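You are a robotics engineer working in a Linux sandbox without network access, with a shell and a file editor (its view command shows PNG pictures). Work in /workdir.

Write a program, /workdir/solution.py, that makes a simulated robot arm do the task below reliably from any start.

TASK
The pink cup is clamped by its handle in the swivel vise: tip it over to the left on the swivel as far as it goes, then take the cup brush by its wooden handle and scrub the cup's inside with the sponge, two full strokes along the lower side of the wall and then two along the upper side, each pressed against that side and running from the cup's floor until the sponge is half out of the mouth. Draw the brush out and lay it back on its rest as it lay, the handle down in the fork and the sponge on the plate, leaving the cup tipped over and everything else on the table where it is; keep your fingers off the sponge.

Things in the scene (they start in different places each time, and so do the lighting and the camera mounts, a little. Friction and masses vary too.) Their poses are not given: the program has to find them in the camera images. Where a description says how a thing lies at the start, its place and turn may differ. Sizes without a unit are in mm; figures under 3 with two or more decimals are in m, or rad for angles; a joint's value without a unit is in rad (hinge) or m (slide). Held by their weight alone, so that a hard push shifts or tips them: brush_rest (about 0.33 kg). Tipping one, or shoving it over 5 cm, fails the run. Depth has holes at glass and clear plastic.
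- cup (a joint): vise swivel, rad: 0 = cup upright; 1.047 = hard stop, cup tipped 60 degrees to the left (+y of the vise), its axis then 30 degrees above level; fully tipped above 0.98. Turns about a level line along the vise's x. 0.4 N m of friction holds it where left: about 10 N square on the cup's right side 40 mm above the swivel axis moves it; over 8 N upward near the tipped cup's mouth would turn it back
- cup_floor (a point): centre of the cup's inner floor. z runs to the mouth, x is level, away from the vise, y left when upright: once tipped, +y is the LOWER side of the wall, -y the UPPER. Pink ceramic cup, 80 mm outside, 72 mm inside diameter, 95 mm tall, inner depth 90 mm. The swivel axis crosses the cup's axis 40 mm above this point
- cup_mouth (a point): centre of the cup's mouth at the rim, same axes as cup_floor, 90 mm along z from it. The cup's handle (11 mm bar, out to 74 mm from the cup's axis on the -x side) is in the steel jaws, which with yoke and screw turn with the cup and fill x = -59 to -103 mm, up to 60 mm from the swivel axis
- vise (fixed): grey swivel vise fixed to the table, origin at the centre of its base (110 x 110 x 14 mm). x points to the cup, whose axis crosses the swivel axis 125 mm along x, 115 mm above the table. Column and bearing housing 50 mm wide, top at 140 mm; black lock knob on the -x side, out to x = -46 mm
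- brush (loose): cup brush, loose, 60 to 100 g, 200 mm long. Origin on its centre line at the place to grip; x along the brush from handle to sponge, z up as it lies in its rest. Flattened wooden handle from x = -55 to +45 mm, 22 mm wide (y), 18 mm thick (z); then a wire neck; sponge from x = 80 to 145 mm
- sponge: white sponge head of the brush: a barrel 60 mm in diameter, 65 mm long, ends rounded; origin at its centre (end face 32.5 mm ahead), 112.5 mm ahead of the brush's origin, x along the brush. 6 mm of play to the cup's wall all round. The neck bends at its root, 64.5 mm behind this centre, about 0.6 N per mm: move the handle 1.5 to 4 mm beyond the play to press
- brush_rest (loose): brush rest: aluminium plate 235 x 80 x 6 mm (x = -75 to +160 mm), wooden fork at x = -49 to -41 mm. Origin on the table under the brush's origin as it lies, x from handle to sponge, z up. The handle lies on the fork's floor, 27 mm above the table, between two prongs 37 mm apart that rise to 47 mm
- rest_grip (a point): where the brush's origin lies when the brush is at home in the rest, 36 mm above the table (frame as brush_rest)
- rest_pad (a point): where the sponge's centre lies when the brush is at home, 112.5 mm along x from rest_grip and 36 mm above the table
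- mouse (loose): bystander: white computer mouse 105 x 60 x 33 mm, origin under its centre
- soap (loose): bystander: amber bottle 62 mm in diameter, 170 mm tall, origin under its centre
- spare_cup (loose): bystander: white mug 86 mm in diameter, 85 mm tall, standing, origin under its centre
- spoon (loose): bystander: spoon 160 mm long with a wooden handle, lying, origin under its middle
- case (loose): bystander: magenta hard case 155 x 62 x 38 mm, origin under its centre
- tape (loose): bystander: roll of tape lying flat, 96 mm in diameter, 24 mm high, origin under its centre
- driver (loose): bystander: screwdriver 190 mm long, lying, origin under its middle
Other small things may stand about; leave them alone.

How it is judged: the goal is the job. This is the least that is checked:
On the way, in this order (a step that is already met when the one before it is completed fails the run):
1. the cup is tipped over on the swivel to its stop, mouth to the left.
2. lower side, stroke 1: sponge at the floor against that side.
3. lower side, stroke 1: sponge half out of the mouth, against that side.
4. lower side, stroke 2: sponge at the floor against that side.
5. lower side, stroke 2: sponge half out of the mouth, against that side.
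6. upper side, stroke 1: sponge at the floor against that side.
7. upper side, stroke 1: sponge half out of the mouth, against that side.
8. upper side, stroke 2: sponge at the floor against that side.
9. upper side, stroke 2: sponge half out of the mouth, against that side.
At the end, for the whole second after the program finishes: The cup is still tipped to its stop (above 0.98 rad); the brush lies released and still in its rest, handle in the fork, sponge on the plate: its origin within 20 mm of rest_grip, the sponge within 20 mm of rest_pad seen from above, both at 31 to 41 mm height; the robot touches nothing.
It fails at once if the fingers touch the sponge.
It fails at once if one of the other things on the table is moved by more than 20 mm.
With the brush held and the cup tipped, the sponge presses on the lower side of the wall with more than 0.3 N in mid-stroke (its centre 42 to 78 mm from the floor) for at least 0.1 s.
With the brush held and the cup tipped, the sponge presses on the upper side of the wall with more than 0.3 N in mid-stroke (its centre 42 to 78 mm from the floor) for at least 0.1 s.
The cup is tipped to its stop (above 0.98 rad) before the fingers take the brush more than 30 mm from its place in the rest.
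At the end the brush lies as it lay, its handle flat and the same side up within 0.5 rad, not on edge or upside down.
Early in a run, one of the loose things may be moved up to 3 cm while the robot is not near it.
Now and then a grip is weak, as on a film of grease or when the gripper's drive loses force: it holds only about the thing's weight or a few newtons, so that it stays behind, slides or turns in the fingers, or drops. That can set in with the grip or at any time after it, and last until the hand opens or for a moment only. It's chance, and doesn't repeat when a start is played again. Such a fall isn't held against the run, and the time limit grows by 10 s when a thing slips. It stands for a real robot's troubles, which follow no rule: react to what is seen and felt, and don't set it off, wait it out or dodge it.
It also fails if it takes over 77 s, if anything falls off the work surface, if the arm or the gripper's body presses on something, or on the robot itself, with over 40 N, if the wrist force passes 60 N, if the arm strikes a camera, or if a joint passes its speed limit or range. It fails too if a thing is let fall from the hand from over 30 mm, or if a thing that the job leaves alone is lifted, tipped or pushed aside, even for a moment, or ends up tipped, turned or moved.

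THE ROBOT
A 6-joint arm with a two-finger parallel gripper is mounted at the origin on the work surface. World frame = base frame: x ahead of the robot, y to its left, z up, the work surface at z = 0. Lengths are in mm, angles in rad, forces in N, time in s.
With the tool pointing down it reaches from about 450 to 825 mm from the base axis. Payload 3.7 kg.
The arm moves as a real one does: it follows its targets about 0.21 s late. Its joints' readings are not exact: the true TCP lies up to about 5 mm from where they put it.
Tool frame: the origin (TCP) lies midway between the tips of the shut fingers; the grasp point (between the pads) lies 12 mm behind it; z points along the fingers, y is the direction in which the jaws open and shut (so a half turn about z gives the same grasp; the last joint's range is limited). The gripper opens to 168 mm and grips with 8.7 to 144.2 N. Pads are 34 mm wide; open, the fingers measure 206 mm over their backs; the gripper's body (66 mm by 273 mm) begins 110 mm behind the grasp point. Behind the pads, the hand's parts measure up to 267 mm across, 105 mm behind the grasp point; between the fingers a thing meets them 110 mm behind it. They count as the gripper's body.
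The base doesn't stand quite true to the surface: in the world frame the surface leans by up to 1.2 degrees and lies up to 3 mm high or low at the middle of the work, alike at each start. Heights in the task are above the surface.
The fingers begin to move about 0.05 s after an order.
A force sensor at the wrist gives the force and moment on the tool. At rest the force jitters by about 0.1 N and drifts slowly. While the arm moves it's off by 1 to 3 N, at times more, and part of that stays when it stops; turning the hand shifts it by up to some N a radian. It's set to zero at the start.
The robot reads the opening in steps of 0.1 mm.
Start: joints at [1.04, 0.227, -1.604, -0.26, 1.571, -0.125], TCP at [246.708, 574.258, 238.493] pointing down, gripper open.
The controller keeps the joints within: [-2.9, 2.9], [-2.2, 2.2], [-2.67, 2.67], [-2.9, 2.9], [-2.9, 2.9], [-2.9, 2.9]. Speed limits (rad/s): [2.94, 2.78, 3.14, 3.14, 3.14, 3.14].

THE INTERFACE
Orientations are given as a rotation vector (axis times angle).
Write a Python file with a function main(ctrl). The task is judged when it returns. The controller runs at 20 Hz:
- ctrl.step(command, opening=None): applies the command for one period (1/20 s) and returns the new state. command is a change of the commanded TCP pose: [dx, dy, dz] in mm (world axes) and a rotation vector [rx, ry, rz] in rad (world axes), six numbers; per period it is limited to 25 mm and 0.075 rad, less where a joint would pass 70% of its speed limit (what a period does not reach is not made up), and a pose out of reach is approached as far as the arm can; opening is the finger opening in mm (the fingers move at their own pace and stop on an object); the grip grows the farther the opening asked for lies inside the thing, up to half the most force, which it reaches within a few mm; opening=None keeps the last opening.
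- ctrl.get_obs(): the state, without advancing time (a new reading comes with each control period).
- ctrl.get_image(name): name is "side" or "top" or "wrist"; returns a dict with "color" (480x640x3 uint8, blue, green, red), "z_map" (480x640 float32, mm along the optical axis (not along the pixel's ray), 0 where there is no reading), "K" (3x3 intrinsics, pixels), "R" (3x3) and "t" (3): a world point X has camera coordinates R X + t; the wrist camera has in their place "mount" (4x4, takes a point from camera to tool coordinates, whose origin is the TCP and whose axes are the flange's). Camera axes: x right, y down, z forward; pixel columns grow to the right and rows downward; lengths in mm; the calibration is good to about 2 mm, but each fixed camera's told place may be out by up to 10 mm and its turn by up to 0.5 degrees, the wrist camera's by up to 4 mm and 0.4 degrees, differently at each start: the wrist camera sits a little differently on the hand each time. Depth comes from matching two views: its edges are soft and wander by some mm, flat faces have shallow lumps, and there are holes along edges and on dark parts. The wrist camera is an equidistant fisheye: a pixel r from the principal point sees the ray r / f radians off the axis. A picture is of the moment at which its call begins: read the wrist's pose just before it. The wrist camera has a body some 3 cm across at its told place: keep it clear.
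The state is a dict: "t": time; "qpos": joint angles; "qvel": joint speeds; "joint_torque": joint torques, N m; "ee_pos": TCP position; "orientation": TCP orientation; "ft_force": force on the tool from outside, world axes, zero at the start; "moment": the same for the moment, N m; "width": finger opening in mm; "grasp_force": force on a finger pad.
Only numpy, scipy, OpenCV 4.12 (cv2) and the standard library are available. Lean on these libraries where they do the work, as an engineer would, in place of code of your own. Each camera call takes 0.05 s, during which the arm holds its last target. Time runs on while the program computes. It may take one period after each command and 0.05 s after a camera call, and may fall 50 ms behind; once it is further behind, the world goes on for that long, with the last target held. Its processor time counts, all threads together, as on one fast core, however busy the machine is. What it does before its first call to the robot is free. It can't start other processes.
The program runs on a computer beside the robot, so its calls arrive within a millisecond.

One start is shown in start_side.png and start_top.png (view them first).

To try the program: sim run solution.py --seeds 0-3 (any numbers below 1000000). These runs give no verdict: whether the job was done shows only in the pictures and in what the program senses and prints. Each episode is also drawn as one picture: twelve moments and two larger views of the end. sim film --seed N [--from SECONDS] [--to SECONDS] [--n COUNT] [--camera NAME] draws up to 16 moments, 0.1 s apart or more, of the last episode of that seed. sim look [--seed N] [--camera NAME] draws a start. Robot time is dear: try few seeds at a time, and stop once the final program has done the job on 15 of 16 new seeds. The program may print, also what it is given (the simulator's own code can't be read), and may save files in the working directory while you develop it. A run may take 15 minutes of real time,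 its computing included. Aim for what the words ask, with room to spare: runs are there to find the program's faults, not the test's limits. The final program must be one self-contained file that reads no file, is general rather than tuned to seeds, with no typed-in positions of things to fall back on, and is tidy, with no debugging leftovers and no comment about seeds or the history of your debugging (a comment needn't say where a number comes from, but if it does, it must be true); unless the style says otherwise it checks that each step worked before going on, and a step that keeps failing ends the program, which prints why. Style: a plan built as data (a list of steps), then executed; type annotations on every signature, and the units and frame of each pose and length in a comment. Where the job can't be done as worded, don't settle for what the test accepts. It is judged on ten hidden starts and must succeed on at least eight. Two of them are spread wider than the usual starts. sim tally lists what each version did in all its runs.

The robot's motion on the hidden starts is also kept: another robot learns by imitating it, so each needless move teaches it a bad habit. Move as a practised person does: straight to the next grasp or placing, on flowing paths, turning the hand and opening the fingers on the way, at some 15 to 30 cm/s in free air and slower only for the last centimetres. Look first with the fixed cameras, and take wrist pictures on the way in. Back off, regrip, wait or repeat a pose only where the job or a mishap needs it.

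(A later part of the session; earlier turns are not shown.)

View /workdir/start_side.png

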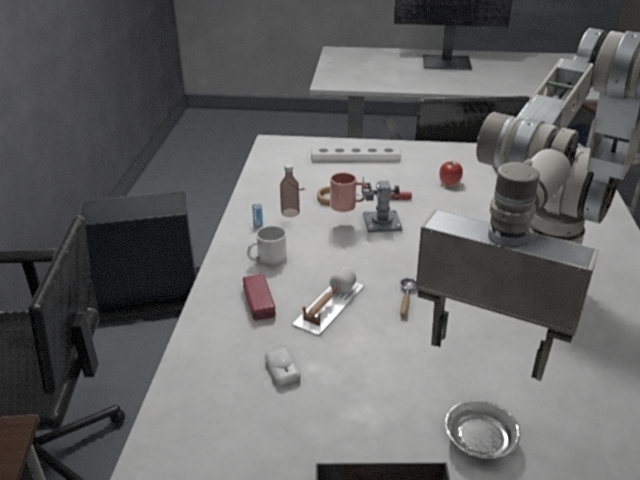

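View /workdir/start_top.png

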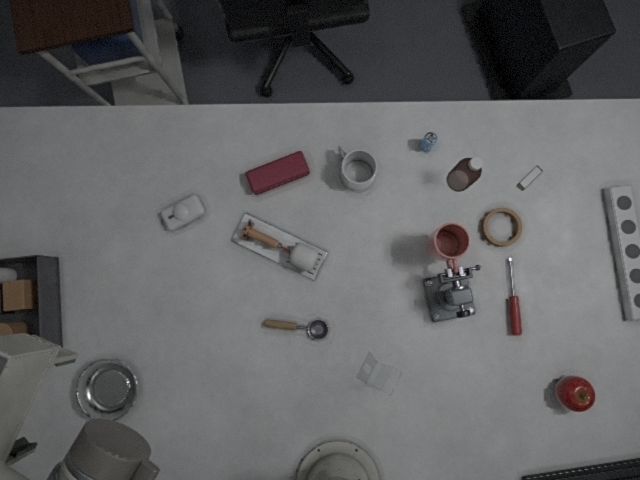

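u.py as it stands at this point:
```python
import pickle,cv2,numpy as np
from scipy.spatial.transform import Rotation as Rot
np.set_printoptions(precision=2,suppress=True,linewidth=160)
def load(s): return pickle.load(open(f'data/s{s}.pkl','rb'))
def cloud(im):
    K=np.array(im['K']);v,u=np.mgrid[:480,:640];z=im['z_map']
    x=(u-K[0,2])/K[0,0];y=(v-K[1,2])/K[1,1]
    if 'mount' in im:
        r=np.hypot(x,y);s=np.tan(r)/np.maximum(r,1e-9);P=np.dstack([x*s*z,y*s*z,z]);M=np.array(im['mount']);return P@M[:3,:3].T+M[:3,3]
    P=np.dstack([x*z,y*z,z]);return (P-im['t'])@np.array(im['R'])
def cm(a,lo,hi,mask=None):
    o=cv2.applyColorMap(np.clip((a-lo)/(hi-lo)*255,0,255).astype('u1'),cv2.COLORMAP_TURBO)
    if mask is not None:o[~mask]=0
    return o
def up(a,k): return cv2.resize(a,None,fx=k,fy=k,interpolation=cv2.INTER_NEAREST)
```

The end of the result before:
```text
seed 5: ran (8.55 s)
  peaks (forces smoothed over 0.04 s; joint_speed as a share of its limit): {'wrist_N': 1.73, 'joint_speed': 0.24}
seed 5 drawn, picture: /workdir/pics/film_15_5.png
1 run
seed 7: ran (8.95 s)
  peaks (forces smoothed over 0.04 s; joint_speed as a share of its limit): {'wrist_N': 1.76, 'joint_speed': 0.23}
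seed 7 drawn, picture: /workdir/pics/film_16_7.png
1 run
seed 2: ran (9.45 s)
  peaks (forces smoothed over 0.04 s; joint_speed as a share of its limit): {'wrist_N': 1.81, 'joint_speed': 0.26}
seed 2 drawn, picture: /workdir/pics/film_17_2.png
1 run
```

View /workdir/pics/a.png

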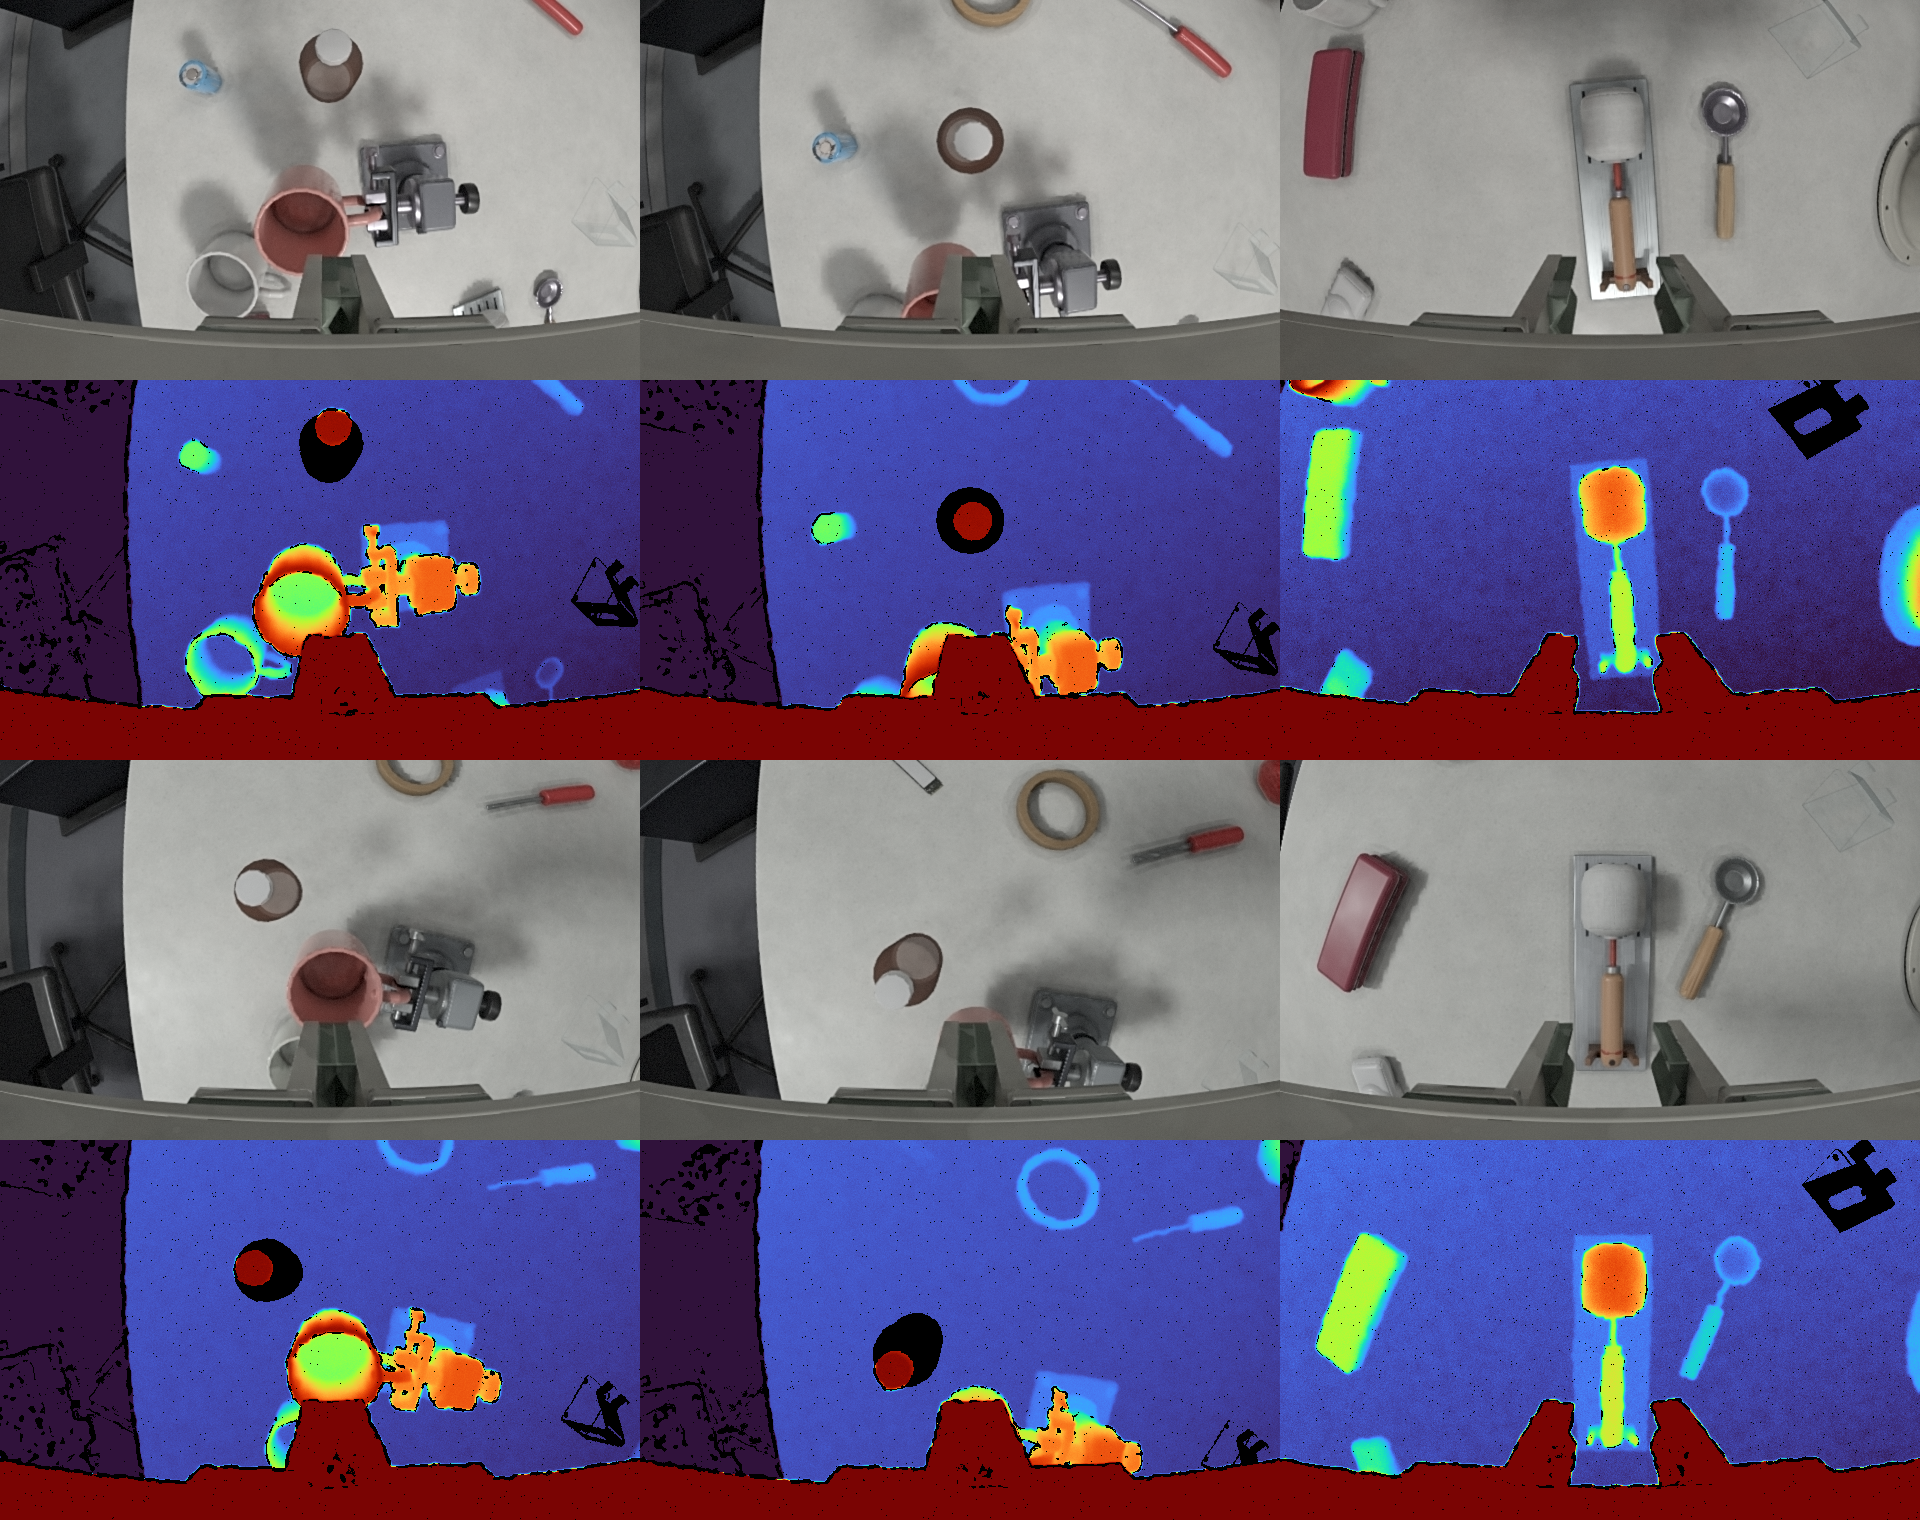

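```bash
cd /workdir; python3 -c "import matplotlib; print(matplotlib.__version__)"; cat > t2.py <<'E'
from u import *
log,ims=pickle.load(open('data/e1_7.pkl','rb'))
c=np.cumsum([l[0] for l in log],0)[:,:3]+ims[0][1]['ee_pos']
for i,(l,cc) in enumerate(zip(log,c)):
    o=l[2]
    if i%3==0: print(round(o['t'],2),cc,o['ee_pos']-cc,o['ft_force'],o['moment'],round(o['width'],1),o['qpos'])
E
python3 t2.py
```

```text
0.1 [247.32 572.89 238.  ] [-0.72  1.19 -0.02] [ 0.07 -0.02 -0.04] [-0.    0.   -0.01] 168.0 [ 1.04  0.23 -1.6  -0.26  1.57 -0.13]
0.25 [253.77 562.16 238.18] [-6.64 11.24 -0.02] [-0.49  0.63  0.13] [0.12 0.06 0.  ] 151.1 [ 1.04  0.23 -1.61 -0.26  1.57 -0.12]
0.4 [266.65 540.7  238.54] [-14.84  24.28  -0.73] [-0.65  1.2  -0.2 ] [0.12 0.09 0.01] 128.0 [ 1.03  0.21 -1.63 -0.26  1.57 -0.1 ]
0.55 [285.97 508.51 239.08] [-22.72  38.07  -0.38] [-1.01  0.63 -0.08] [0.12 0.07 0.01] 104.5 [ 0.99  0.17 -1.67 -0.27  1.57 -0.07]
0.7 [307.44 472.74 239.68] [-26.76  45.71   0.12] [-1.86  0.15 -0.56] [ 0.07  0.04 -0.01] 81.2 [ 0.94  0.12 -1.72 -0.28  1.57 -0.01]
0.85 [328.91 436.97 240.28] [-27.35  47.6    0.8 ] [-0.31 -0.15  0.15] [0.01 0.   0.  ] 57.8 [ 0.88  0.06 -1.78 -0.28  1.57  0.06]
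1.0 [350.38 401.2  240.88] [-27.35  48.02   1.11] [-0.65 -0.85 -0.05] [-0.01  0.   -0.01] 34.5 [ 0.81  0.01 -1.84 -0.28  1.57  0.12]
1.15 [371.86 365.44 241.48] [-27.04  48.43   1.48] [ 1.53  0.59 -1.13] [-0.01 -0.   -0.01] 10.9 [ 0.73 -0.04 -1.88 -0.28  1.57  0.18]
1.3 [393.33 329.67 242.08] [-27.1   48.43   1.44] [-0.3  -0.74 -0.17] [-0.02  0.   -0.  ] 0.4 [ 0.65 -0.07 -1.92 -0.28  1.57  0.24]
1.45 [414.8  293.9  242.68] [-27.14  48.43   1.42] [ 1.88 -0.65  0.21] [-0.02  0.    0.  ] 0.4 [ 0.57 -0.1  -1.94 -0.27  1.57  0.3 ]
1.6 [436.27 258.14 243.28] [-27.2   48.42   1.4 ] [-0.66 -2.05 -0.1 ] [-0.02  0.01 -0.  ] 0.4 [ 0.49 -0.12 -1.96 -0.27  1.57  0.35]
1.75 [457.74 222.37 243.88] [-27.26  48.41   1.4 ] [ 0.52 -1.94  1.26] [-0.03  0.    0.  ] 0.4 [ 0.41 -0.13 -1.96 -0.26  1.57  0.4 ]
1.9 [479.21 186.6  244.49] [-28.07  48.15   0.81] [ 1.12 -0.07 -1.39] [-0.03  0.03 -0.  ] 0.4 [ 0.33 -0.13 -1.96 -0.26  1.57  0.46]
2.05 [500.68 150.83 245.09] [-28.14  48.2    1.17] [ 1.34 -0.84  0.07] [-0.03  0.    0.  ] 0.4 [ 0.25 -0.12 -1.95 -0.26  1.57  0.52]
2.2 [522.15 115.07 245.69] [-28.41  48.2    1.03] [-1.06 -0.54 -1.4 ] [-0.03  0.01 -0.  ] 0.4 [ 0.17 -0.1  -1.93 -0.26  1.57  0.58]
2.35 [543.62  79.3  246.29] [-28.69  48.21   0.96] [-0.52  0.04 -0.39] [-0.03  0.01 -0.01] 0.4 [ 0.1  -0.06 -1.89 -0.26  1.57  0.64]
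2.5 [565.09  43.53 246.89] [-28.66  48.25   1.13] [ 1.42 -0.21 -0.88] [-0.02  0.01 -0.01] 0.4 [ 0.03 -0.02 -1.85 -0.26  1.57  0.71]
2.65 [586.56   7.76 247.49] [-28.61  48.26   1.34] [-0.37 -0.82  0.4 ] [-0.04  0.01 -0.  ] 0.4 [-0.04  0.03 -1.8  -0.26  1.57  0.78]
2.8 [608.03 -28.   248.09] [-28.7   48.26   1.41] [-0.63 -0.78 -0.5 ] [-0.03  0.   -0.02] 0.4 [-0.1   0.08 -1.74 -0.25  1.57  0.86]
2.95 [629.51 -63.77 248.69] [-28.78  48.25   1.51] [-0.66 -1.52  0.47] [-0.04 -0.   -0.01] 0.4 [-0.16  0.14 -1.67 -0.24  1.57  0.94]
3.15 [650.26 -99.25 249.04] [-21.26  36.26   1.93] [ 1.89 -3.11  0.82] [-0.23 -0.14 -0.03] 0.4 [-0.22  0.24 -1.56 -0.22  1.57  1.05]
3.3 [ 665.29 -132.47  247.42] [-20.66  41.23   2.85] [-0.95 -1.37 -0.33] [ 0.02  0.03 -0.02] 0.4 [-0.26  0.29 -1.48 -0.21  1.57  1.11]
3.45 [ 673.88 -163.14  243.57] [-13.96  41.47   6.62] [-0.04 -0.11  1.96] [-0.03 -0.06 -0.01] 0.4 [-0.3   0.35 -1.41 -0.19  1.57  1.17]
3.6 [ 676.03 -191.27  237.49] [-6.06 38.49  8.59] [-0.11  0.5  -0.52] [-0.07 -0.07 -0.01] 0.4 [-0.34  0.4  -1.35 -0.18  1.57  1.2 ]
3.8 [ 676.03 -215.81  231.36] [-1.73 26.84  6.82] [-0.76 -1.23 -0.61] [-0.16 -0.   -0.01] 0.4 [-0.38  0.45 -1.3  -0.18  1.57  1.18]
3.95 [ 676.03 -232.17  227.27] [-0.36 23.95  6.97] [-0.64 -1.53  0.57] [-0.04 -0.   -0.  ] 0.4 [-0.41  0.47 -1.28 -0.19  1.57  1.16]
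4.1 [ 676.03 -240.36  225.22] [-0.01 14.85  4.47] [-1.   -1.58 -0.41] [-0.12  0.   -0.01] 0.4 [-0.43  0.49 -1.27 -0.19  1.57  1.14]
4.25 [ 676.03 -241.27  224.99] [-0.16  5.    1.33] [-0.59 -1.68 -0.73] [-0.15 -0.01 -0.01] 0.4 [-0.45  0.51 -1.26 -0.19  1.57  1.13]
4.4 [ 676.03 -241.27  224.99] [0.08 1.61 0.83] [-0.5  -0.98 -0.15] [-0.07  0.01 -0.01] 0.4 [-0.45  0.51 -1.25 -0.19  1.57  1.12]
4.65 [ 674.15 -237.57  224.53] [ 2.21 -2.83  1.49] [-0.75 -0.44 -0.37] [-0.04  0.02 -0.  ] 3.8 [-0.45  0.51 -1.25 -0.19  1.57  1.12]
4.8 [ 666.67 -222.81  222.7 ] [  8.06 -16.1    1.79] [-0.54 -1.56  0.68] [-0.19 -0.07 -0.02] 25.0 [-0.45  0.51 -1.26 -0.2   1.57  1.12]
4.95 [ 653.56 -196.98  219.49] [ 14.65 -30.28   2.74] [-0.09 -1.86  0.26] [-0.16 -0.06 -0.02] 46.6 [-0.44  0.48 -1.31 -0.22  1.57  1.12]
5.1 [ 635.47 -161.3   215.06] [ 21.97 -43.74   5.17] [ 0.02 -1.11  0.73] [-0.17 -0.06 -0.01] 49.8 [-0.42  0.43 -1.39 -0.25  1.57  1.13]
5.25 [ 616.75 -124.4   210.48] [ 24.92 -48.65   6.45] [ 0.74 -1.44  0.79] [-0.08 -0.02 -0.02] 49.9 [-0.38  0.36 -1.5  -0.29  1.57  1.15]
5.4 [598.04 -87.49 205.9 ] [ 25.89 -49.45   7.52] [-0.09 -1.13 -0.69] [-0.03  0.   -0.01] 49.9 [-0.34  0.29 -1.61 -0.33  1.57  1.17]
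5.55 [579.32 -50.58 201.31] [ 26.11 -49.54   7.73] [-0.86 -0.2  -0.09] [-0.02  0.01 -0.01] 49.9 [-0.29  0.22 -1.71 -0.36  1.57  1.2 ]
5.7 [560.6  -13.68 196.73] [ 26.16 -49.52   7.71] [ 0.04 -1.43 -1.77] [-0.03  0.   -0.02] 49.9 [-0.24  0.16 -1.8  -0.39  1.57  1.23]
5.85 [541.88  23.23 192.15] [ 26.19 -49.49   7.69] [-1.47 -1.07  1.53] [-0.03  0.01 -0.01] 49.9 [-0.18  0.1  -1.88 -0.41  1.57  1.26]
6.0 [523.16  60.13 187.56] [ 26.23 -49.46   7.67] [-0.64 -1.06 -0.07] [-0.03  0.01 -0.01] 49.9 [-0.12  0.05 -1.95 -0.43  1.57  1.3 ]
6.15 [504.45  97.04 182.98] [ 26.28 -49.43   7.66] [-0.5  -0.26 -0.31] [-0.03  0.   -0.02] 49.9 [-0.06  0.01 -2.01 -0.45  1.57  1.34]
6.3 [485.73 133.95 178.4 ] [ 26.35 -49.41   7.66] [-2.06 -1.16  0.58] [-0.03  0.01 -0.01] 49.9 [ 0.01 -0.03 -2.06 -0.46  1.57  1.39]
6.5 [468.88 167.16 171.27] [ 19.47 -35.95   9.04] [-1.68  0.85  0.54] [ 0.1   0.09 -0.01] 49.9 [ 0.11 -0.06 -2.11 -0.48  1.57  1.46]
6.65 [457.65 189.31 156.52] [ 17.61 -31.51  18.5 ] [ 0.06 -0.55  1.72] [ 0.    0.01 -0.01] 49.9 [ 0.16 -0.07 -2.14 -0.5   1.57  1.5 ]
6.8 [452.04 200.38 134.15] [ 11.71 -18.89  29.63] [-1.48 -0.59  1.62] [ 0.08  0.07 -0.01] 49.9 [ 0.22 -0.06 -2.17 -0.55  1.57  1.53]
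7.0 [451.41 201.61 110.99] [ 2.9  -3.45 28.54] [-1.2  -0.05  0.07] [ 0.06  0.09 -0.02] 49.9 [ 0.25 -0.01 -2.22 -0.63  1.57  1.56]
7.15 [451.41 201.61  95.99] [ 1.66 -0.27 24.77] [-1.07 -0.76  0.42] [-0.    0.02 -0.01] 49.9 [ 0.26  0.03 -2.24 -0.71  1.57  1.57]
7.3 [451.41 201.61  89.99] [ 0.29 -0.06 13.02] [-0.24 -0.65 -0.22] [-0.02  0.01 -0.01] 49.9 [ 0.26  0.07 -2.27 -0.77  1.57  1.57]
7.45 [451.41 201.61  89.99] [-0.14 -0.08  3.76] [-0.65 -0.74 -1.03] [-0.02  0.01 -0.01] 49.9 [ 0.26  0.1  -2.28 -0.81  1.57  1.57]
7.6 [451.41 201.61  89.99] [0.52 0.16 2.13] [-0.47 -0.34  0.15] [-0.03  0.   -0.02] 49.9 [ 0.26  0.1  -2.28 -0.82  1.57  1.57]
Traceback (most recent call last):
  File "<string>", line 1, in <module>
    import matplotlib; print(matplotlib.__version__)
    ^^^^^^^^^^^^^^^^^
ModuleNotFoundError: No module named 'matplotlib'
```

```bash
cd /workdir; cat > t3.py <<'E'
from u import *
from scipy.optimize import least_squares
for s in (5,7,2):
    log,ims=pickle.load(open(f'data/e1_{s}.pkl','rb'))
    n,o,im=ims[-1]
    P=cloud(im)@Rot.from_rotvec(o['orientation']).as_matrix().T+o['ee_pos']
    T=cloud(im)
    m=(im['z_map']>0)&(T[...,2]>15)&(T[...,2]<48)&(T[...,0]>60)&(T[...,0]<190)&(abs(T[...,1])<55)
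    z=im['z_map'];flat=(cv2.dilate(z,np.ones((5,5)))-cv2.erode(z,np.ones((5,5))))<8
    Q=T[m&flat]
    def f(p):
        d=Q-p[:3];a=np.array([1,p[3],p[4]]);a/=np.linalg.norm(a);x=d@a;r=np.linalg.norm(d-np.outer(x,a),axis=1);return x,r
    def res(p):
        x,r=f(p);k=p[5];qx=abs(x)-(32.5-k);qr=r-(30-k)
        return np.hypot(np.maximum(qx,0),np.maximum(qr,0))+np.minimum(np.maximum(qx,qr),0)-k
    r=least_squares(res,np.r_[Q.mean(0)+[0,0,22],0,0,15],loss='soft_l1');print(r.x,res(r.x).std(),len(Q))
    x,rr=f(r.x);print([round(float(np.median(rr[abs(x-k)<1])),1) for k in range(-30,31,4) if (abs(x-k)<1).any()])
    cv2.imwrite(f'pics/b{s}.png',up(im['color'][70:350,240:420],4))
    # fingers
    for k in (0,1,2,4,5):
        im=[i for i in ims if i[0]=='wrist'][k][2];T=cloud(im)
        for sg in(1,-1):
            m=(im['z_map']>0)&(T[...,2]>-70)&(T[...,2]<-15)&(T[...,0]>8)&(T[...,0]<30)&(abs(T[...,1])<70)&(sg*T[...,1]>0)
            F=T[m];print('  ',k,np.median(F[:,0]).round(2),np.percentile(F[:,1],[1,50,99]),end='')
        print()
cv2.imwrite('pics/a.png',np.hstack([cv2.imread(f'pics/b{s}.png') for s in (5,7)]))
log,ims=pickle.load(open(f'data/e1_7.pkl','rb'));w=[i[2] for i in ims if i[0]=='wrist']
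T=cloud(w[-1]);m=(w[-1]['z_map']>0)&(T[...,2]<8)&(T[...,2]>-125)&(abs(T[...,1])<100)
F=T[m];o=np.zeros((700,1400,3),'u1')
for p,c in zip(F,w[-1]['color'][m]):
    cv2.circle(o,(int(500+p[1]*5),int(640+p[2]*5)),1,(c*1.5).clip(0,255).tolist(),-1);cv2.circle(o,(int(1150+p[0]*5),int(640+p[2]*5)),1,(c*1.5).clip(0,255).tolist(),-1)
cv2.line(o,(0,640),(1400,640),(0,0,255));cv2.line(o,(500,0),(500,700),(0,0,255));cv2.line(o,(1150,0),(1150,700),(0,0,255));cv2.imwrite('pics/b.png',o)
E
python3 t3.py
```

View /workdir/pics/a.png

View /workdir/pics/b.png

```text
[127.65  -7.49  60.93  -0.06  -0.01  16.94] 0.6670914598770591 4648
[21.7, 27.0, 28.8, 29.8, 29.9, 29.9, 30.0, 30.0, 30.0, 30.0, 30.1, 30.2, 29.5, 28.5, 27.1]
   0 18.45 [ 0.22  8.72 22.74]   0 18.65 [-19.76  -8.16  -0.21]
   1 18.56 [ 0.25  8.68 21.83]   1 18.9 [-20.14  -8.13  -0.2 ]
   2 18.59 [ 0.25  8.63 22.25]   2 18.66 [-20.28  -8.17  -0.19]
   4 18.45 [25.45 33.64 49.34]   4 18.56 [-47.9  -32.77 -24.96]
   5 18.43 [25.04 33.43 47.04]   5 18.56 [-45.46 -32.77 -24.94]
[114.22  -3.97  58.49   0.03  -0.    16.97] 0.7112740411525391 4892
[22.2, 26.9, 28.7, 29.8, 29.9, 29.8, 30.0, 30.1, 30.0, 30.1, 30.1, 30.1, 29.3, 28.3, 27.2, 23.8]
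   0 15.68 [ 0.17  7.41 18.57]   0 15.5 [-21.15  -9.49  -0.22]
   1 15.83 [ 0.19  7.4  18.47]   1 15.52 [-21.3   -9.21  -0.23]
   2 15.67 [ 0.16  7.43 18.66]   2 15.42 [-20.69  -9.21  -0.23]
   4 15.63 [23.38 31.56 45.64]   4 15.35 [-47.91 -35.03 -26.72]
   5 15.67 [23.43 31.84 45.34]   5 15.19 [-48.09 -34.99 -26.67]
[119.34   8.98  58.15   0.03  -0.    16.53] 0.6713021674279591 4918
[22.6, 27.1, 28.9, 29.9, 30.0, 30.0, 29.9, 29.6, 29.9, 30.1, 30.3, 30.2, 29.6, 28.5, 27.1, 24.3]
   0 12.88 [ 0.24  8.84 19.55]   0 13.34 [-19.08  -8.99  -0.18]
   1 13.03 [ 0.24  8.79 19.86]   1 13.25 [-18.92  -8.76  -0.18]
   2 12.93 [ 0.25  9.06 20.29]   2 13.28 [-19.16  -9.    -0.18]
   4 12.92 [24.69 33.59 46.08]   4 13.18 [-45.1  -33.59 -25.19]
   5 12.88 [25.01 33.57 45.72]   5 13.32 [-45.41 -33.52 -25.61]
```

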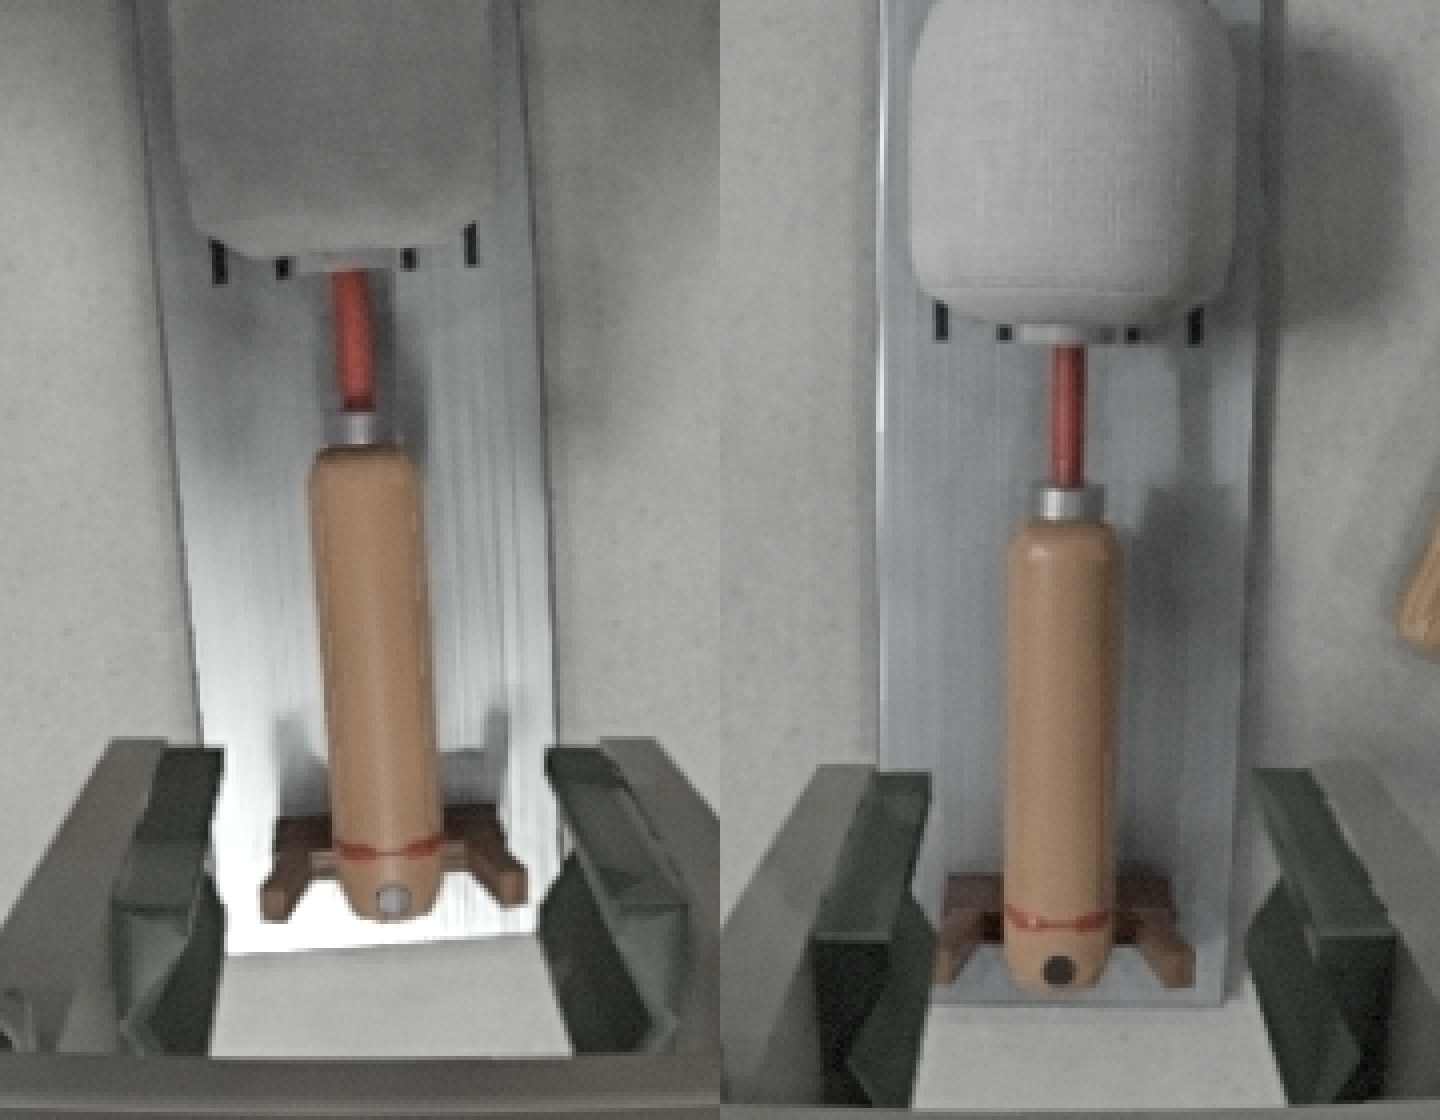

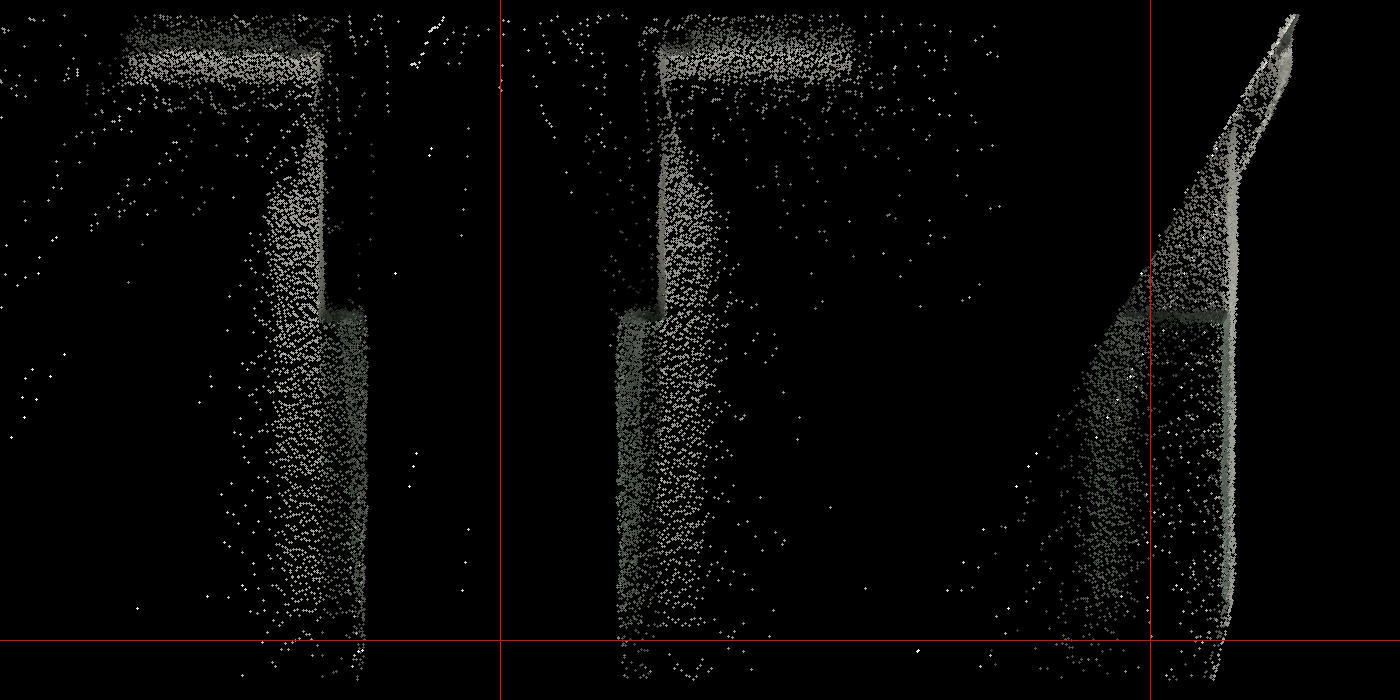

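```bash
cd /workdir; cat > p_head.py <<'E'
from __future__ import annotations

from dataclasses import dataclass, field
from functools import lru_cache
from typing import Any, Callable, Sequence

import cv2
import numpy as np
from scipy.optimize import least_squares
from scipy.spatial.transform import Rotation

Array = np.ndarray
Pose = np.ndarray
DT = 0.05
FLIP = np.diag([1.0, -1.0, -1.0, 1.0])
X, Y, Z, YAW, PITCH, ROLL = range(6)
STOP_TILT = 1.047
SPONGE_X = 112.5

def frame(x=0., y=0., z=0., yaw=0., pitch=0., roll=0.):
    pose = np.eye(4)
    pose[:3, :3] = Rotation.from_euler("ZYX", [yaw, pitch, roll]).as_matrix()
    pose[:3, 3] = x, y, z
    return pose

def coordinates(pose):
    return np.r_[pose[:3, 3], Rotation.from_matrix(pose[:3, :3]).as_euler("ZYX")]

def local(pose, points):
    return (points - pose[:3, 3]) @ pose[:3, :3]

inv = np.linalg.inv

@dataclass
class View:
    eye: Array
    points: Array
    solid: Array
    pink: Array
    wood: Array
    grey: Array
    area: Array

@lru_cache
def pixel_rays(fx, fy, cx, cy, stride, fisheye):
    row, column = np.mgrid[0:480:stride, 0:640:stride]
    x, y = (column - cx) / fx, (row - cy) / fy
    angle = np.maximum(np.hypot(x, y), 1e-9)
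    gain = np.tan(angle) / angle if fisheye else 1.0
    return np.dstack([x * gain, y * gain, np.ones_like(x)]).astype(np.float32)

def make_view(image, hand):
    k = np.asarray(image["K"])
    fisheye = "mount" in image
    stride = 2 if fisheye else 1
    if fisheye:
        camera = hand @ FLIP @ np.asarray(image["mount"])
    else:
        camera = inv(np.vstack([np.c_[image["R"], image["t"]], [0, 0, 0, 1]]))
    depth = np.ascontiguousarray(image["z_map"][::stride, ::stride])
    rays = pixel_rays(k[0, 0], k[1, 1], k[0, 2], k[1, 2], stride, fisheye)
    points = cv2.transform(rays * depth[..., None], camera[:3])
    pixel = depth * np.float32(stride / k[0, 0])
    solid = (depth > 0) & (cv2.morphologyEx(depth, cv2.MORPH_GRADIENT, np.ones((3, 3))) < 6 * pixel)
    colour = np.ascontiguousarray(cv2.GaussianBlur(image["color"], (3, 3), 0)[::stride, ::stride])
    white = np.median(colour[::8, ::8].reshape(-1, 3), axis=0)
    hue, saturation, value = cv2.split(cv2.cvtColor(cv2.transform(colour, np.diag(white.mean() / white)), cv2.COLOR_BGR2HSV))
    tinted = (saturation > 35) & (value > 25) & (depth > 0)
    return View(camera[:3, 3], points, solid, tinted & ((hue < 7) | (hue > 173)), tinted & (hue >= 8) & (hue < 20),
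                (saturation < 30) & (depth > 0), pixel ** 2)

def thin(points, count=400):
    return points[::max(1, len(points) // count)].astype(float)

def fit(pose, free, residual):
    def moved(values):
        change = np.zeros(6)
        change[list(free)] = values
        return pose @ frame(*(change * [1, 1, 1, .02, .02, .02]))
    return moved(least_squares(lambda v: residual(moved(v)), np.zeros(len(free)), loss="soft_l1", ftol=1e-3, max_nfev=15).x)

def find_table(view):
    points = view.points[::4, ::4][view.solid[::4, ::4]]
    points = points[(np.abs(points[:, 2]) < 40) & (np.hypot(points[:, 0], points[:, 1]) < 900)].astype(float)
    for band in (15, 6, 3, 3):
        basis = np.c_[points[:, :2], np.ones(len(points))]
        plane = np.linalg.lstsq(basis, points[:, 2], rcond=None)[0]
        points = points[np.abs(points[:, 2] - basis @ plane) < band]
    return frame(z=plane[2], pitch=-plane[0], roll=plane[1])

def blobs(view, mask, least):
    count, labels, stats, _ = cv2.connectedComponentsWithStats(cv2.dilate(mask.astype(np.uint8), np.ones((5, 5))))
    labels, points = labels[mask], view.points[mask]
    areas = np.bincount(labels, view.area[mask], count)
    return [points[labels == i] for i in np.argsort(-areas) if areas[i] > least]

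def heights(view, table):
    return cv2.transform(view.points, inv(table)[2:3])

def cup_error(cup, points, eye):
    p = local(cup, points)
    radius = np.hypot(p[:, 0], p[:, 1])
    outside = np.sum((local(cup, eye)[:2] - p[:, :2]) * p[:, :2], axis=1) > 0
    wall = np.where(outside, radius - 40, 36 - radius)
    floor = p[:, 2] + 40
    return np.where((radius < 34) & (np.abs(floor) < np.abs(wall)), floor, wall)

def fit_cup(view, cup, free, gates=(15., 4.)):
    points = view.points[view.pink & view.solid]
    for gate in gates:
        p = local(cup, points)
        near = thin(points[(np.hypot(p[:, 0], p[:, 1]) < 40 + gate) & (p[:, 2] > -40 - gate) & (p[:, 2] < 43 + gate)
                           & ~((p[:, 1] < -34) & (np.abs(p[:, 0]) < 10))])
        if len(near) < 40:
            return None
        cup = fit(cup, free, lambda pose: cup_error(pose, near, view.eye))
    print('   cup fit',len(near),np.median(np.abs(cup_error(cup, near, view.eye))).round(2))
    return cup if np.median(np.abs(cup_error(cup, near, view.eye))) < 2.5 else None

def face_vise(view, swivel, span):
    p = local(swivel, view.points[view.grey & view.solid])
    p = p[(np.abs(p[:, 2] - 25) < 6) & (np.abs(np.hypot(p[:, 0], p[:, 1]) - 125) < 15)]
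    bearing = np.arctan2(p[:, 0], -p[:, 1])
    bearing = bearing[np.abs(bearing) < span]
    if len(bearing) < 30:
        return None
    bearing = bearing[np.abs(bearing - np.median(bearing)) < 0.3]
    return swivel @ frame(yaw=np.percentile(bearing, [3, 97]).mean())

def find_swivel(view, table):
    height = heights(view, table)
    for blob in blobs(view, view.pink & (height > 100) & (height < 185), 600):
        x, y, _ = np.median(local(table, blob), axis=0)
        swivel = fit_cup(view, table @ frame(x, y, 115, -np.pi / 2), (X, Y), (30., 8.))
        if swivel is not None and (swivel := face_vise(view, swivel, np.pi / 2)) is not None:
            return swivel

def rounded(excess, radius):
    q = excess + radius
    return np.linalg.norm(np.maximum(q, 0), axis=1) + np.minimum(q.max(axis=1), 0) - radius

def sponge_error(brush, points):
    p = local(brush, points)
    return rounded(np.c_[np.abs(p[:, 0] - SPONGE_X) - 32.5, np.hypot(p[:, 1], p[:, 2]) - 30], 16.5)

def handle_error(brush, points):
    return rounded(np.abs(local(brush, points) + [5, 0, 0]) - [50, 11, 9], 7.)

def fit_brush(view, brush, table, gates=(14., 4.)):
    raised = view.solid & (heights(view, table) > 12)
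    wood, grey, area = view.points[view.wood & raised], view.points[view.grey & raised], view.area[view.grey & raised]
    close = np.linalg.norm(local(brush @ frame(SPONGE_X), grey), axis=1) < 70
    grey, area = grey[close], area[close]
    for gate in gates:
        handle = thin(wood[np.abs(handle_error(brush, wood)) < gate], 200)
        sponge = thin(grey[np.abs(sponge_error(brush, grey)) < gate], 300)
        if min(len(handle), len(sponge)) < 20:
            return None
        brush = fit(brush, (X, Y, Z, YAW, PITCH), lambda pose: np.r_[handle_error(pose, handle), sponge_error(pose, sponge)])
    seen = area[np.abs(sponge_error(brush, grey)) < 3].sum()
    print('   brush fit',len(handle),len(sponge),seen.round(),handle_error(brush,handle).std().round(2),sponge_error(brush,sponge).std().round(2))
    return brush if seen > 700 else None

def find_brush(view, table):
    raised = heights(view, table) > 12
    grey = view.points[view.grey & view.solid & raised]
    guesses = []
    for blob in blobs(view, view.wood & view.solid & raised, 200):
        centre = blob.mean(axis=0)
        spread, axes = np.linalg.eigh(np.cov(blob.T))
        if not 10 ** 2 < spread[2] < 45 ** 2 or spread[1] > 15 ** 2:
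            continue
        near = grey[np.linalg.norm(grey - centre, axis=1) < 200][::3]
        for axis in (axes[:, 2], -axes[:, 2]):
            base = frame(*centre, np.arctan2(axis[1], axis[0]), -np.arcsin(axis[2]))
            for shift in range(-30, 41, 10):
                guess = base @ frame(x=shift, z=-7)
                error = sponge_error(guess, near)
                guesses.append((np.sum(np.abs(error) < 5) - np.sum(error < -10), guess))
    if not guesses:
        return None
    return fit_brush(view, max(guesses, key=lambda g: g[0])[1], table, (20., 10., 4.))

def hand_of(obs):
    pose = np.eye(4)
    pose[:3, :3] = Rotation.from_rotvec(obs["orientation"]).as_matrix()
    pose[:3, 3] = obs["ee_pos"]
    return pose @ FLIP
E
cat > t4.py <<'E'
from u import *
from p_head import *
import time
C=lambda p: None if p is None else coordinates(p)*[1,1,1,57.3,57.3,57.3]
for s in range(12):
    d=load(s);t=time.time();v=make_view(d['top'],None);t1=time.time();T=find_table(v);t2=time.time();S=find_swivel(v,T);t3=time.time();B=find_brush(v,T);t4=time.time()
    print(s,C(T)[2:],C(S),C(B),np.diff([t,t1,t2,t3,t4])*1000)
    if s in(5,7,2):
        log,ims=pickle.load(open(f'data/e1_{s}.pkl','rb'))
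        w=[i for i in ims if i[0]=='wrist']
        for k in(0,1,2):
            t=time.time();v=make_view(w[k][2],hand_of(w[k][1]));S2=fit_cup(v,S,(X,Y,Z))
            if S2 is not None:S2=face_vise(v,S2,.5)
            print('    W',w[k][1]['ee_pos'],C(S2),time.time()-t)
        for k in(3,4,5):
            t=time.time();v=make_view(w[k][2],hand_of(w[k][1]));B2=fit_brush(v,B,T);t1=time.time();B3=find_brush(v,T)
            print('    W',w[k][1]['ee_pos'],C(B2),C(B3),t1-t,time.time()-t1)
E
OMP_NUM_THREADS=1 python3 t4.py | grep -v " fit "; python3 t4.py | grep " fit " | sed -n 1,24p
```

```text
0 [-0.51  0.   -0.19 -0.84] [ 544.22 -315.13  120.92 -104.68   -0.76    0.4 ] [448.91 317.56  30.63 -61.91  -0.65   0.03] [33.37  3.78 33.78 23.11]
1 [-5.68  0.   -0.17 -0.51] [ 627.67 -156.32  112.58  -77.11   -0.54    0.05] [399.57 349.98  27.54 -68.22  -0.36   0.1 ] [ 6.84  2.77 27.77 27.49]
2 [-1.26 -0.   -0.51 -0.85] [ 447.34 -302.    122.23 -101.45   -0.73    0.67] [ 581.01  191.28   34.38 -108.78   -1.9    -0.22] [ 5.35  3.06 18.24 26.94]
    W [ 414.55 -158.52  249.87] [ 437.79 -304.64  119.73 -102.96   -0.72    0.69] 0.015153646469116211
    W [ 438.77 -293.95  244.15] [ 440.92 -306.95  117.72 -102.11   -0.73    0.68] 0.0107421875
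    W [ 440.95 -373.54  226.09] None 0.0023000240325927734
    W [556.76  81.56 182.33] [ 575.65  191.13   33.27 -111.66   -0.56   -0.12] [ 575.64  191.13   33.27 -111.66   -0.57    0.  ] 0.015400886535644531 0.016091108322143555
    W [579.77 172.84 162.18] [ 578.42  190.35   32.86 -113.68   -0.67   -0.05] [ 578.51  190.31   32.86 -113.73   -0.67   -0.03] 0.015603065490722656 0.020186662673950195
    W [585.89 194.61  92.12] [ 576.89  190.97   32.78 -112.64   -0.64   -0.09] [ 576.69  191.06   32.78 -112.52   -0.64   -0.03] 0.014903783798217773 0.02325439453125
3 [-2.65  0.   -0.2  -1.26] [ 524.94 -291.83  120.61  -86.82   -1.27    0.13] [406.54 304.61  27.45 -72.85  -2.48   0.01] [ 7.04  2.74 25.72 23.34]
4 [-10.93   0.    -0.11  -0.91] [ 605.79 -118.33  107.14 -100.57   -0.87    0.28] [605.54 347.36  20.74 -77.75  -0.45   0.08] [ 4.85  3.09 29.   28.62]
5 [-10.21   0.    -0.26  -0.93] [697.   -89.23 109.4  -81.66  -0.96   0.12] [390.48 187.48  22.96 -67.32  -1.48  -0.09] [ 6.21  3.16 19.92 26.35]
    W [610.21  45.15 250.31] None 0.013658285140991211
    W [672.45 -73.82 243.88] [705.58 -93.25 114.55 -81.38  -0.96   0.12] 0.01482534408569336
    W [ 676.92 -150.99  225.91] [697.07 -94.06 111.23 -80.33  -0.96   0.1 ] 0.009496688842773438
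    W [463.45 110.15 185.78] [390.92 186.35  28.83 -66.53  -1.17  -0.11] [390.92 186.35  28.83 -66.53  -1.17  -0.19] 0.016374826431274414 0.025809764862060547
    W [404.14 183.78 163.51] [391.65 185.92  29.1  -67.14  -0.98  -0.09] [391.61 185.9   29.1  -67.12  -0.98  -0.12] 0.020313739776611328 0.025785446166992188
    W [388.1  201.28  92.06] [391.8  186.59  29.18 -67.32  -1.02  -0.09] [391.69 186.54  29.18 -67.26  -1.02  -0.01] 0.017897844314575195 0.02747178077697754
6 [-4.37  0.   -0.37 -1.32] None [453.63 312.47  26.05 -76.11  -2.21   0.18] [ 5.21  3.39 10.68 35.31]
7 [-8.6  -0.   -0.64 -1.  ] [ 669.06 -176.99  116.97  -95.79   -0.93    0.74] [452.95 202.32  28.6  -75.52  -0.72   0.21] [ 4.55  2.99 23.82 23.98]
    W [615.01 -39.38 250.68] None 0.013698816299438477
    W [ 672.03 -162.72  244.37] None 0.011066198348999023
    W [ 676.24 -239.92  225.97] None 0.001974344253540039
    W [505.86  96.84 184.52] [456.5  201.94  32.98 -75.08  -0.7    0.21] [456.53 201.95  32.98 -75.1   -0.71  -0.  ] 0.012853145599365234 0.014968395233154297
    W [463.75 181.48 163.78] [457.42 201.83  32.39 -75.65  -0.71   0.21] [457.43 201.83  32.39 -75.66  -0.71   0.13] 0.016907930374145508 0.021147489547729492
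    W [451.93 201.77  92.12] [457.21 201.61  32.24 -75.32  -0.73   0.21] [457.24 201.62  32.23 -75.33  -0.73   0.2 ] 0.0174257755279541 0.02694225311279297
8 [-5.4  -0.   -0.29 -0.98] [ 494.   -204.31  115.64  -79.85   -1.01    0.12] [ 506.65  161.5    28.75 -112.06   -0.77    0.03] [ 4.1   2.99 21.99 25.04]
9 [-3.98 -0.   -0.38 -1.01] [ 674.77 -133.48  117.91  -80.72   -1.06    0.21] [ 609.5   205.71   28.12 -127.08   -3.26   -0.01] [ 5.04  2.97 24.14 21.01]
10 [-0.51  0.   -0.2  -0.57] [ 671.27 -113.42  117.93  -98.77   -0.53    0.28] [466.49 269.39  32.39 -95.99  -0.78   0.  ] [ 4.59  2.62 16.92 23.07]
11 [-3.1   0.    0.05 -1.01] [ 572.79 -309.31  116.85 -101.73   -1.      0.16] [ 620.37  161.21   27.89 -102.01   -2.66    0.53] [ 4.86  2.95 19.57 26.67]
   cup fit 413 1.79
   brush fit 112 387 2005.0 2.18 1.72
   cup fit 386 1.85
   brush fit 164 296 1553.0 2.09 1.9
   cup fit 391 2.06
   brush fit 160 284 1464.0 1.89 1.92
   cup fit 727 1.89
   cup fit 467 1.43
   brush fit 167 344 2460.0 0.82 0.69
   brush fit 167 344 2460.0 0.81 0.69
   brush fit 313 403 2221.0 1.0 0.66
   brush fit 313 403 2221.0 1.0 0.66
   brush fit 295 324 2093.0 0.89 0.65
   brush fit 295 324 2093.0 0.9 0.65
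   cup fit 344 1.8
   brush fit 167 376 2028.0 2.04 1.75
   cup fit 336 1.89
   brush fit 121 317 1766.0 2.0 1.85
   cup fit 333 1.7
   brush fit 165 349 1856.0 1.9 1.76
   cup fit 718 1.42
   cup fit 591 1.37
   cup fit 71 1.66
   brush fit 65 333 2404.0 0.72 0.74
```

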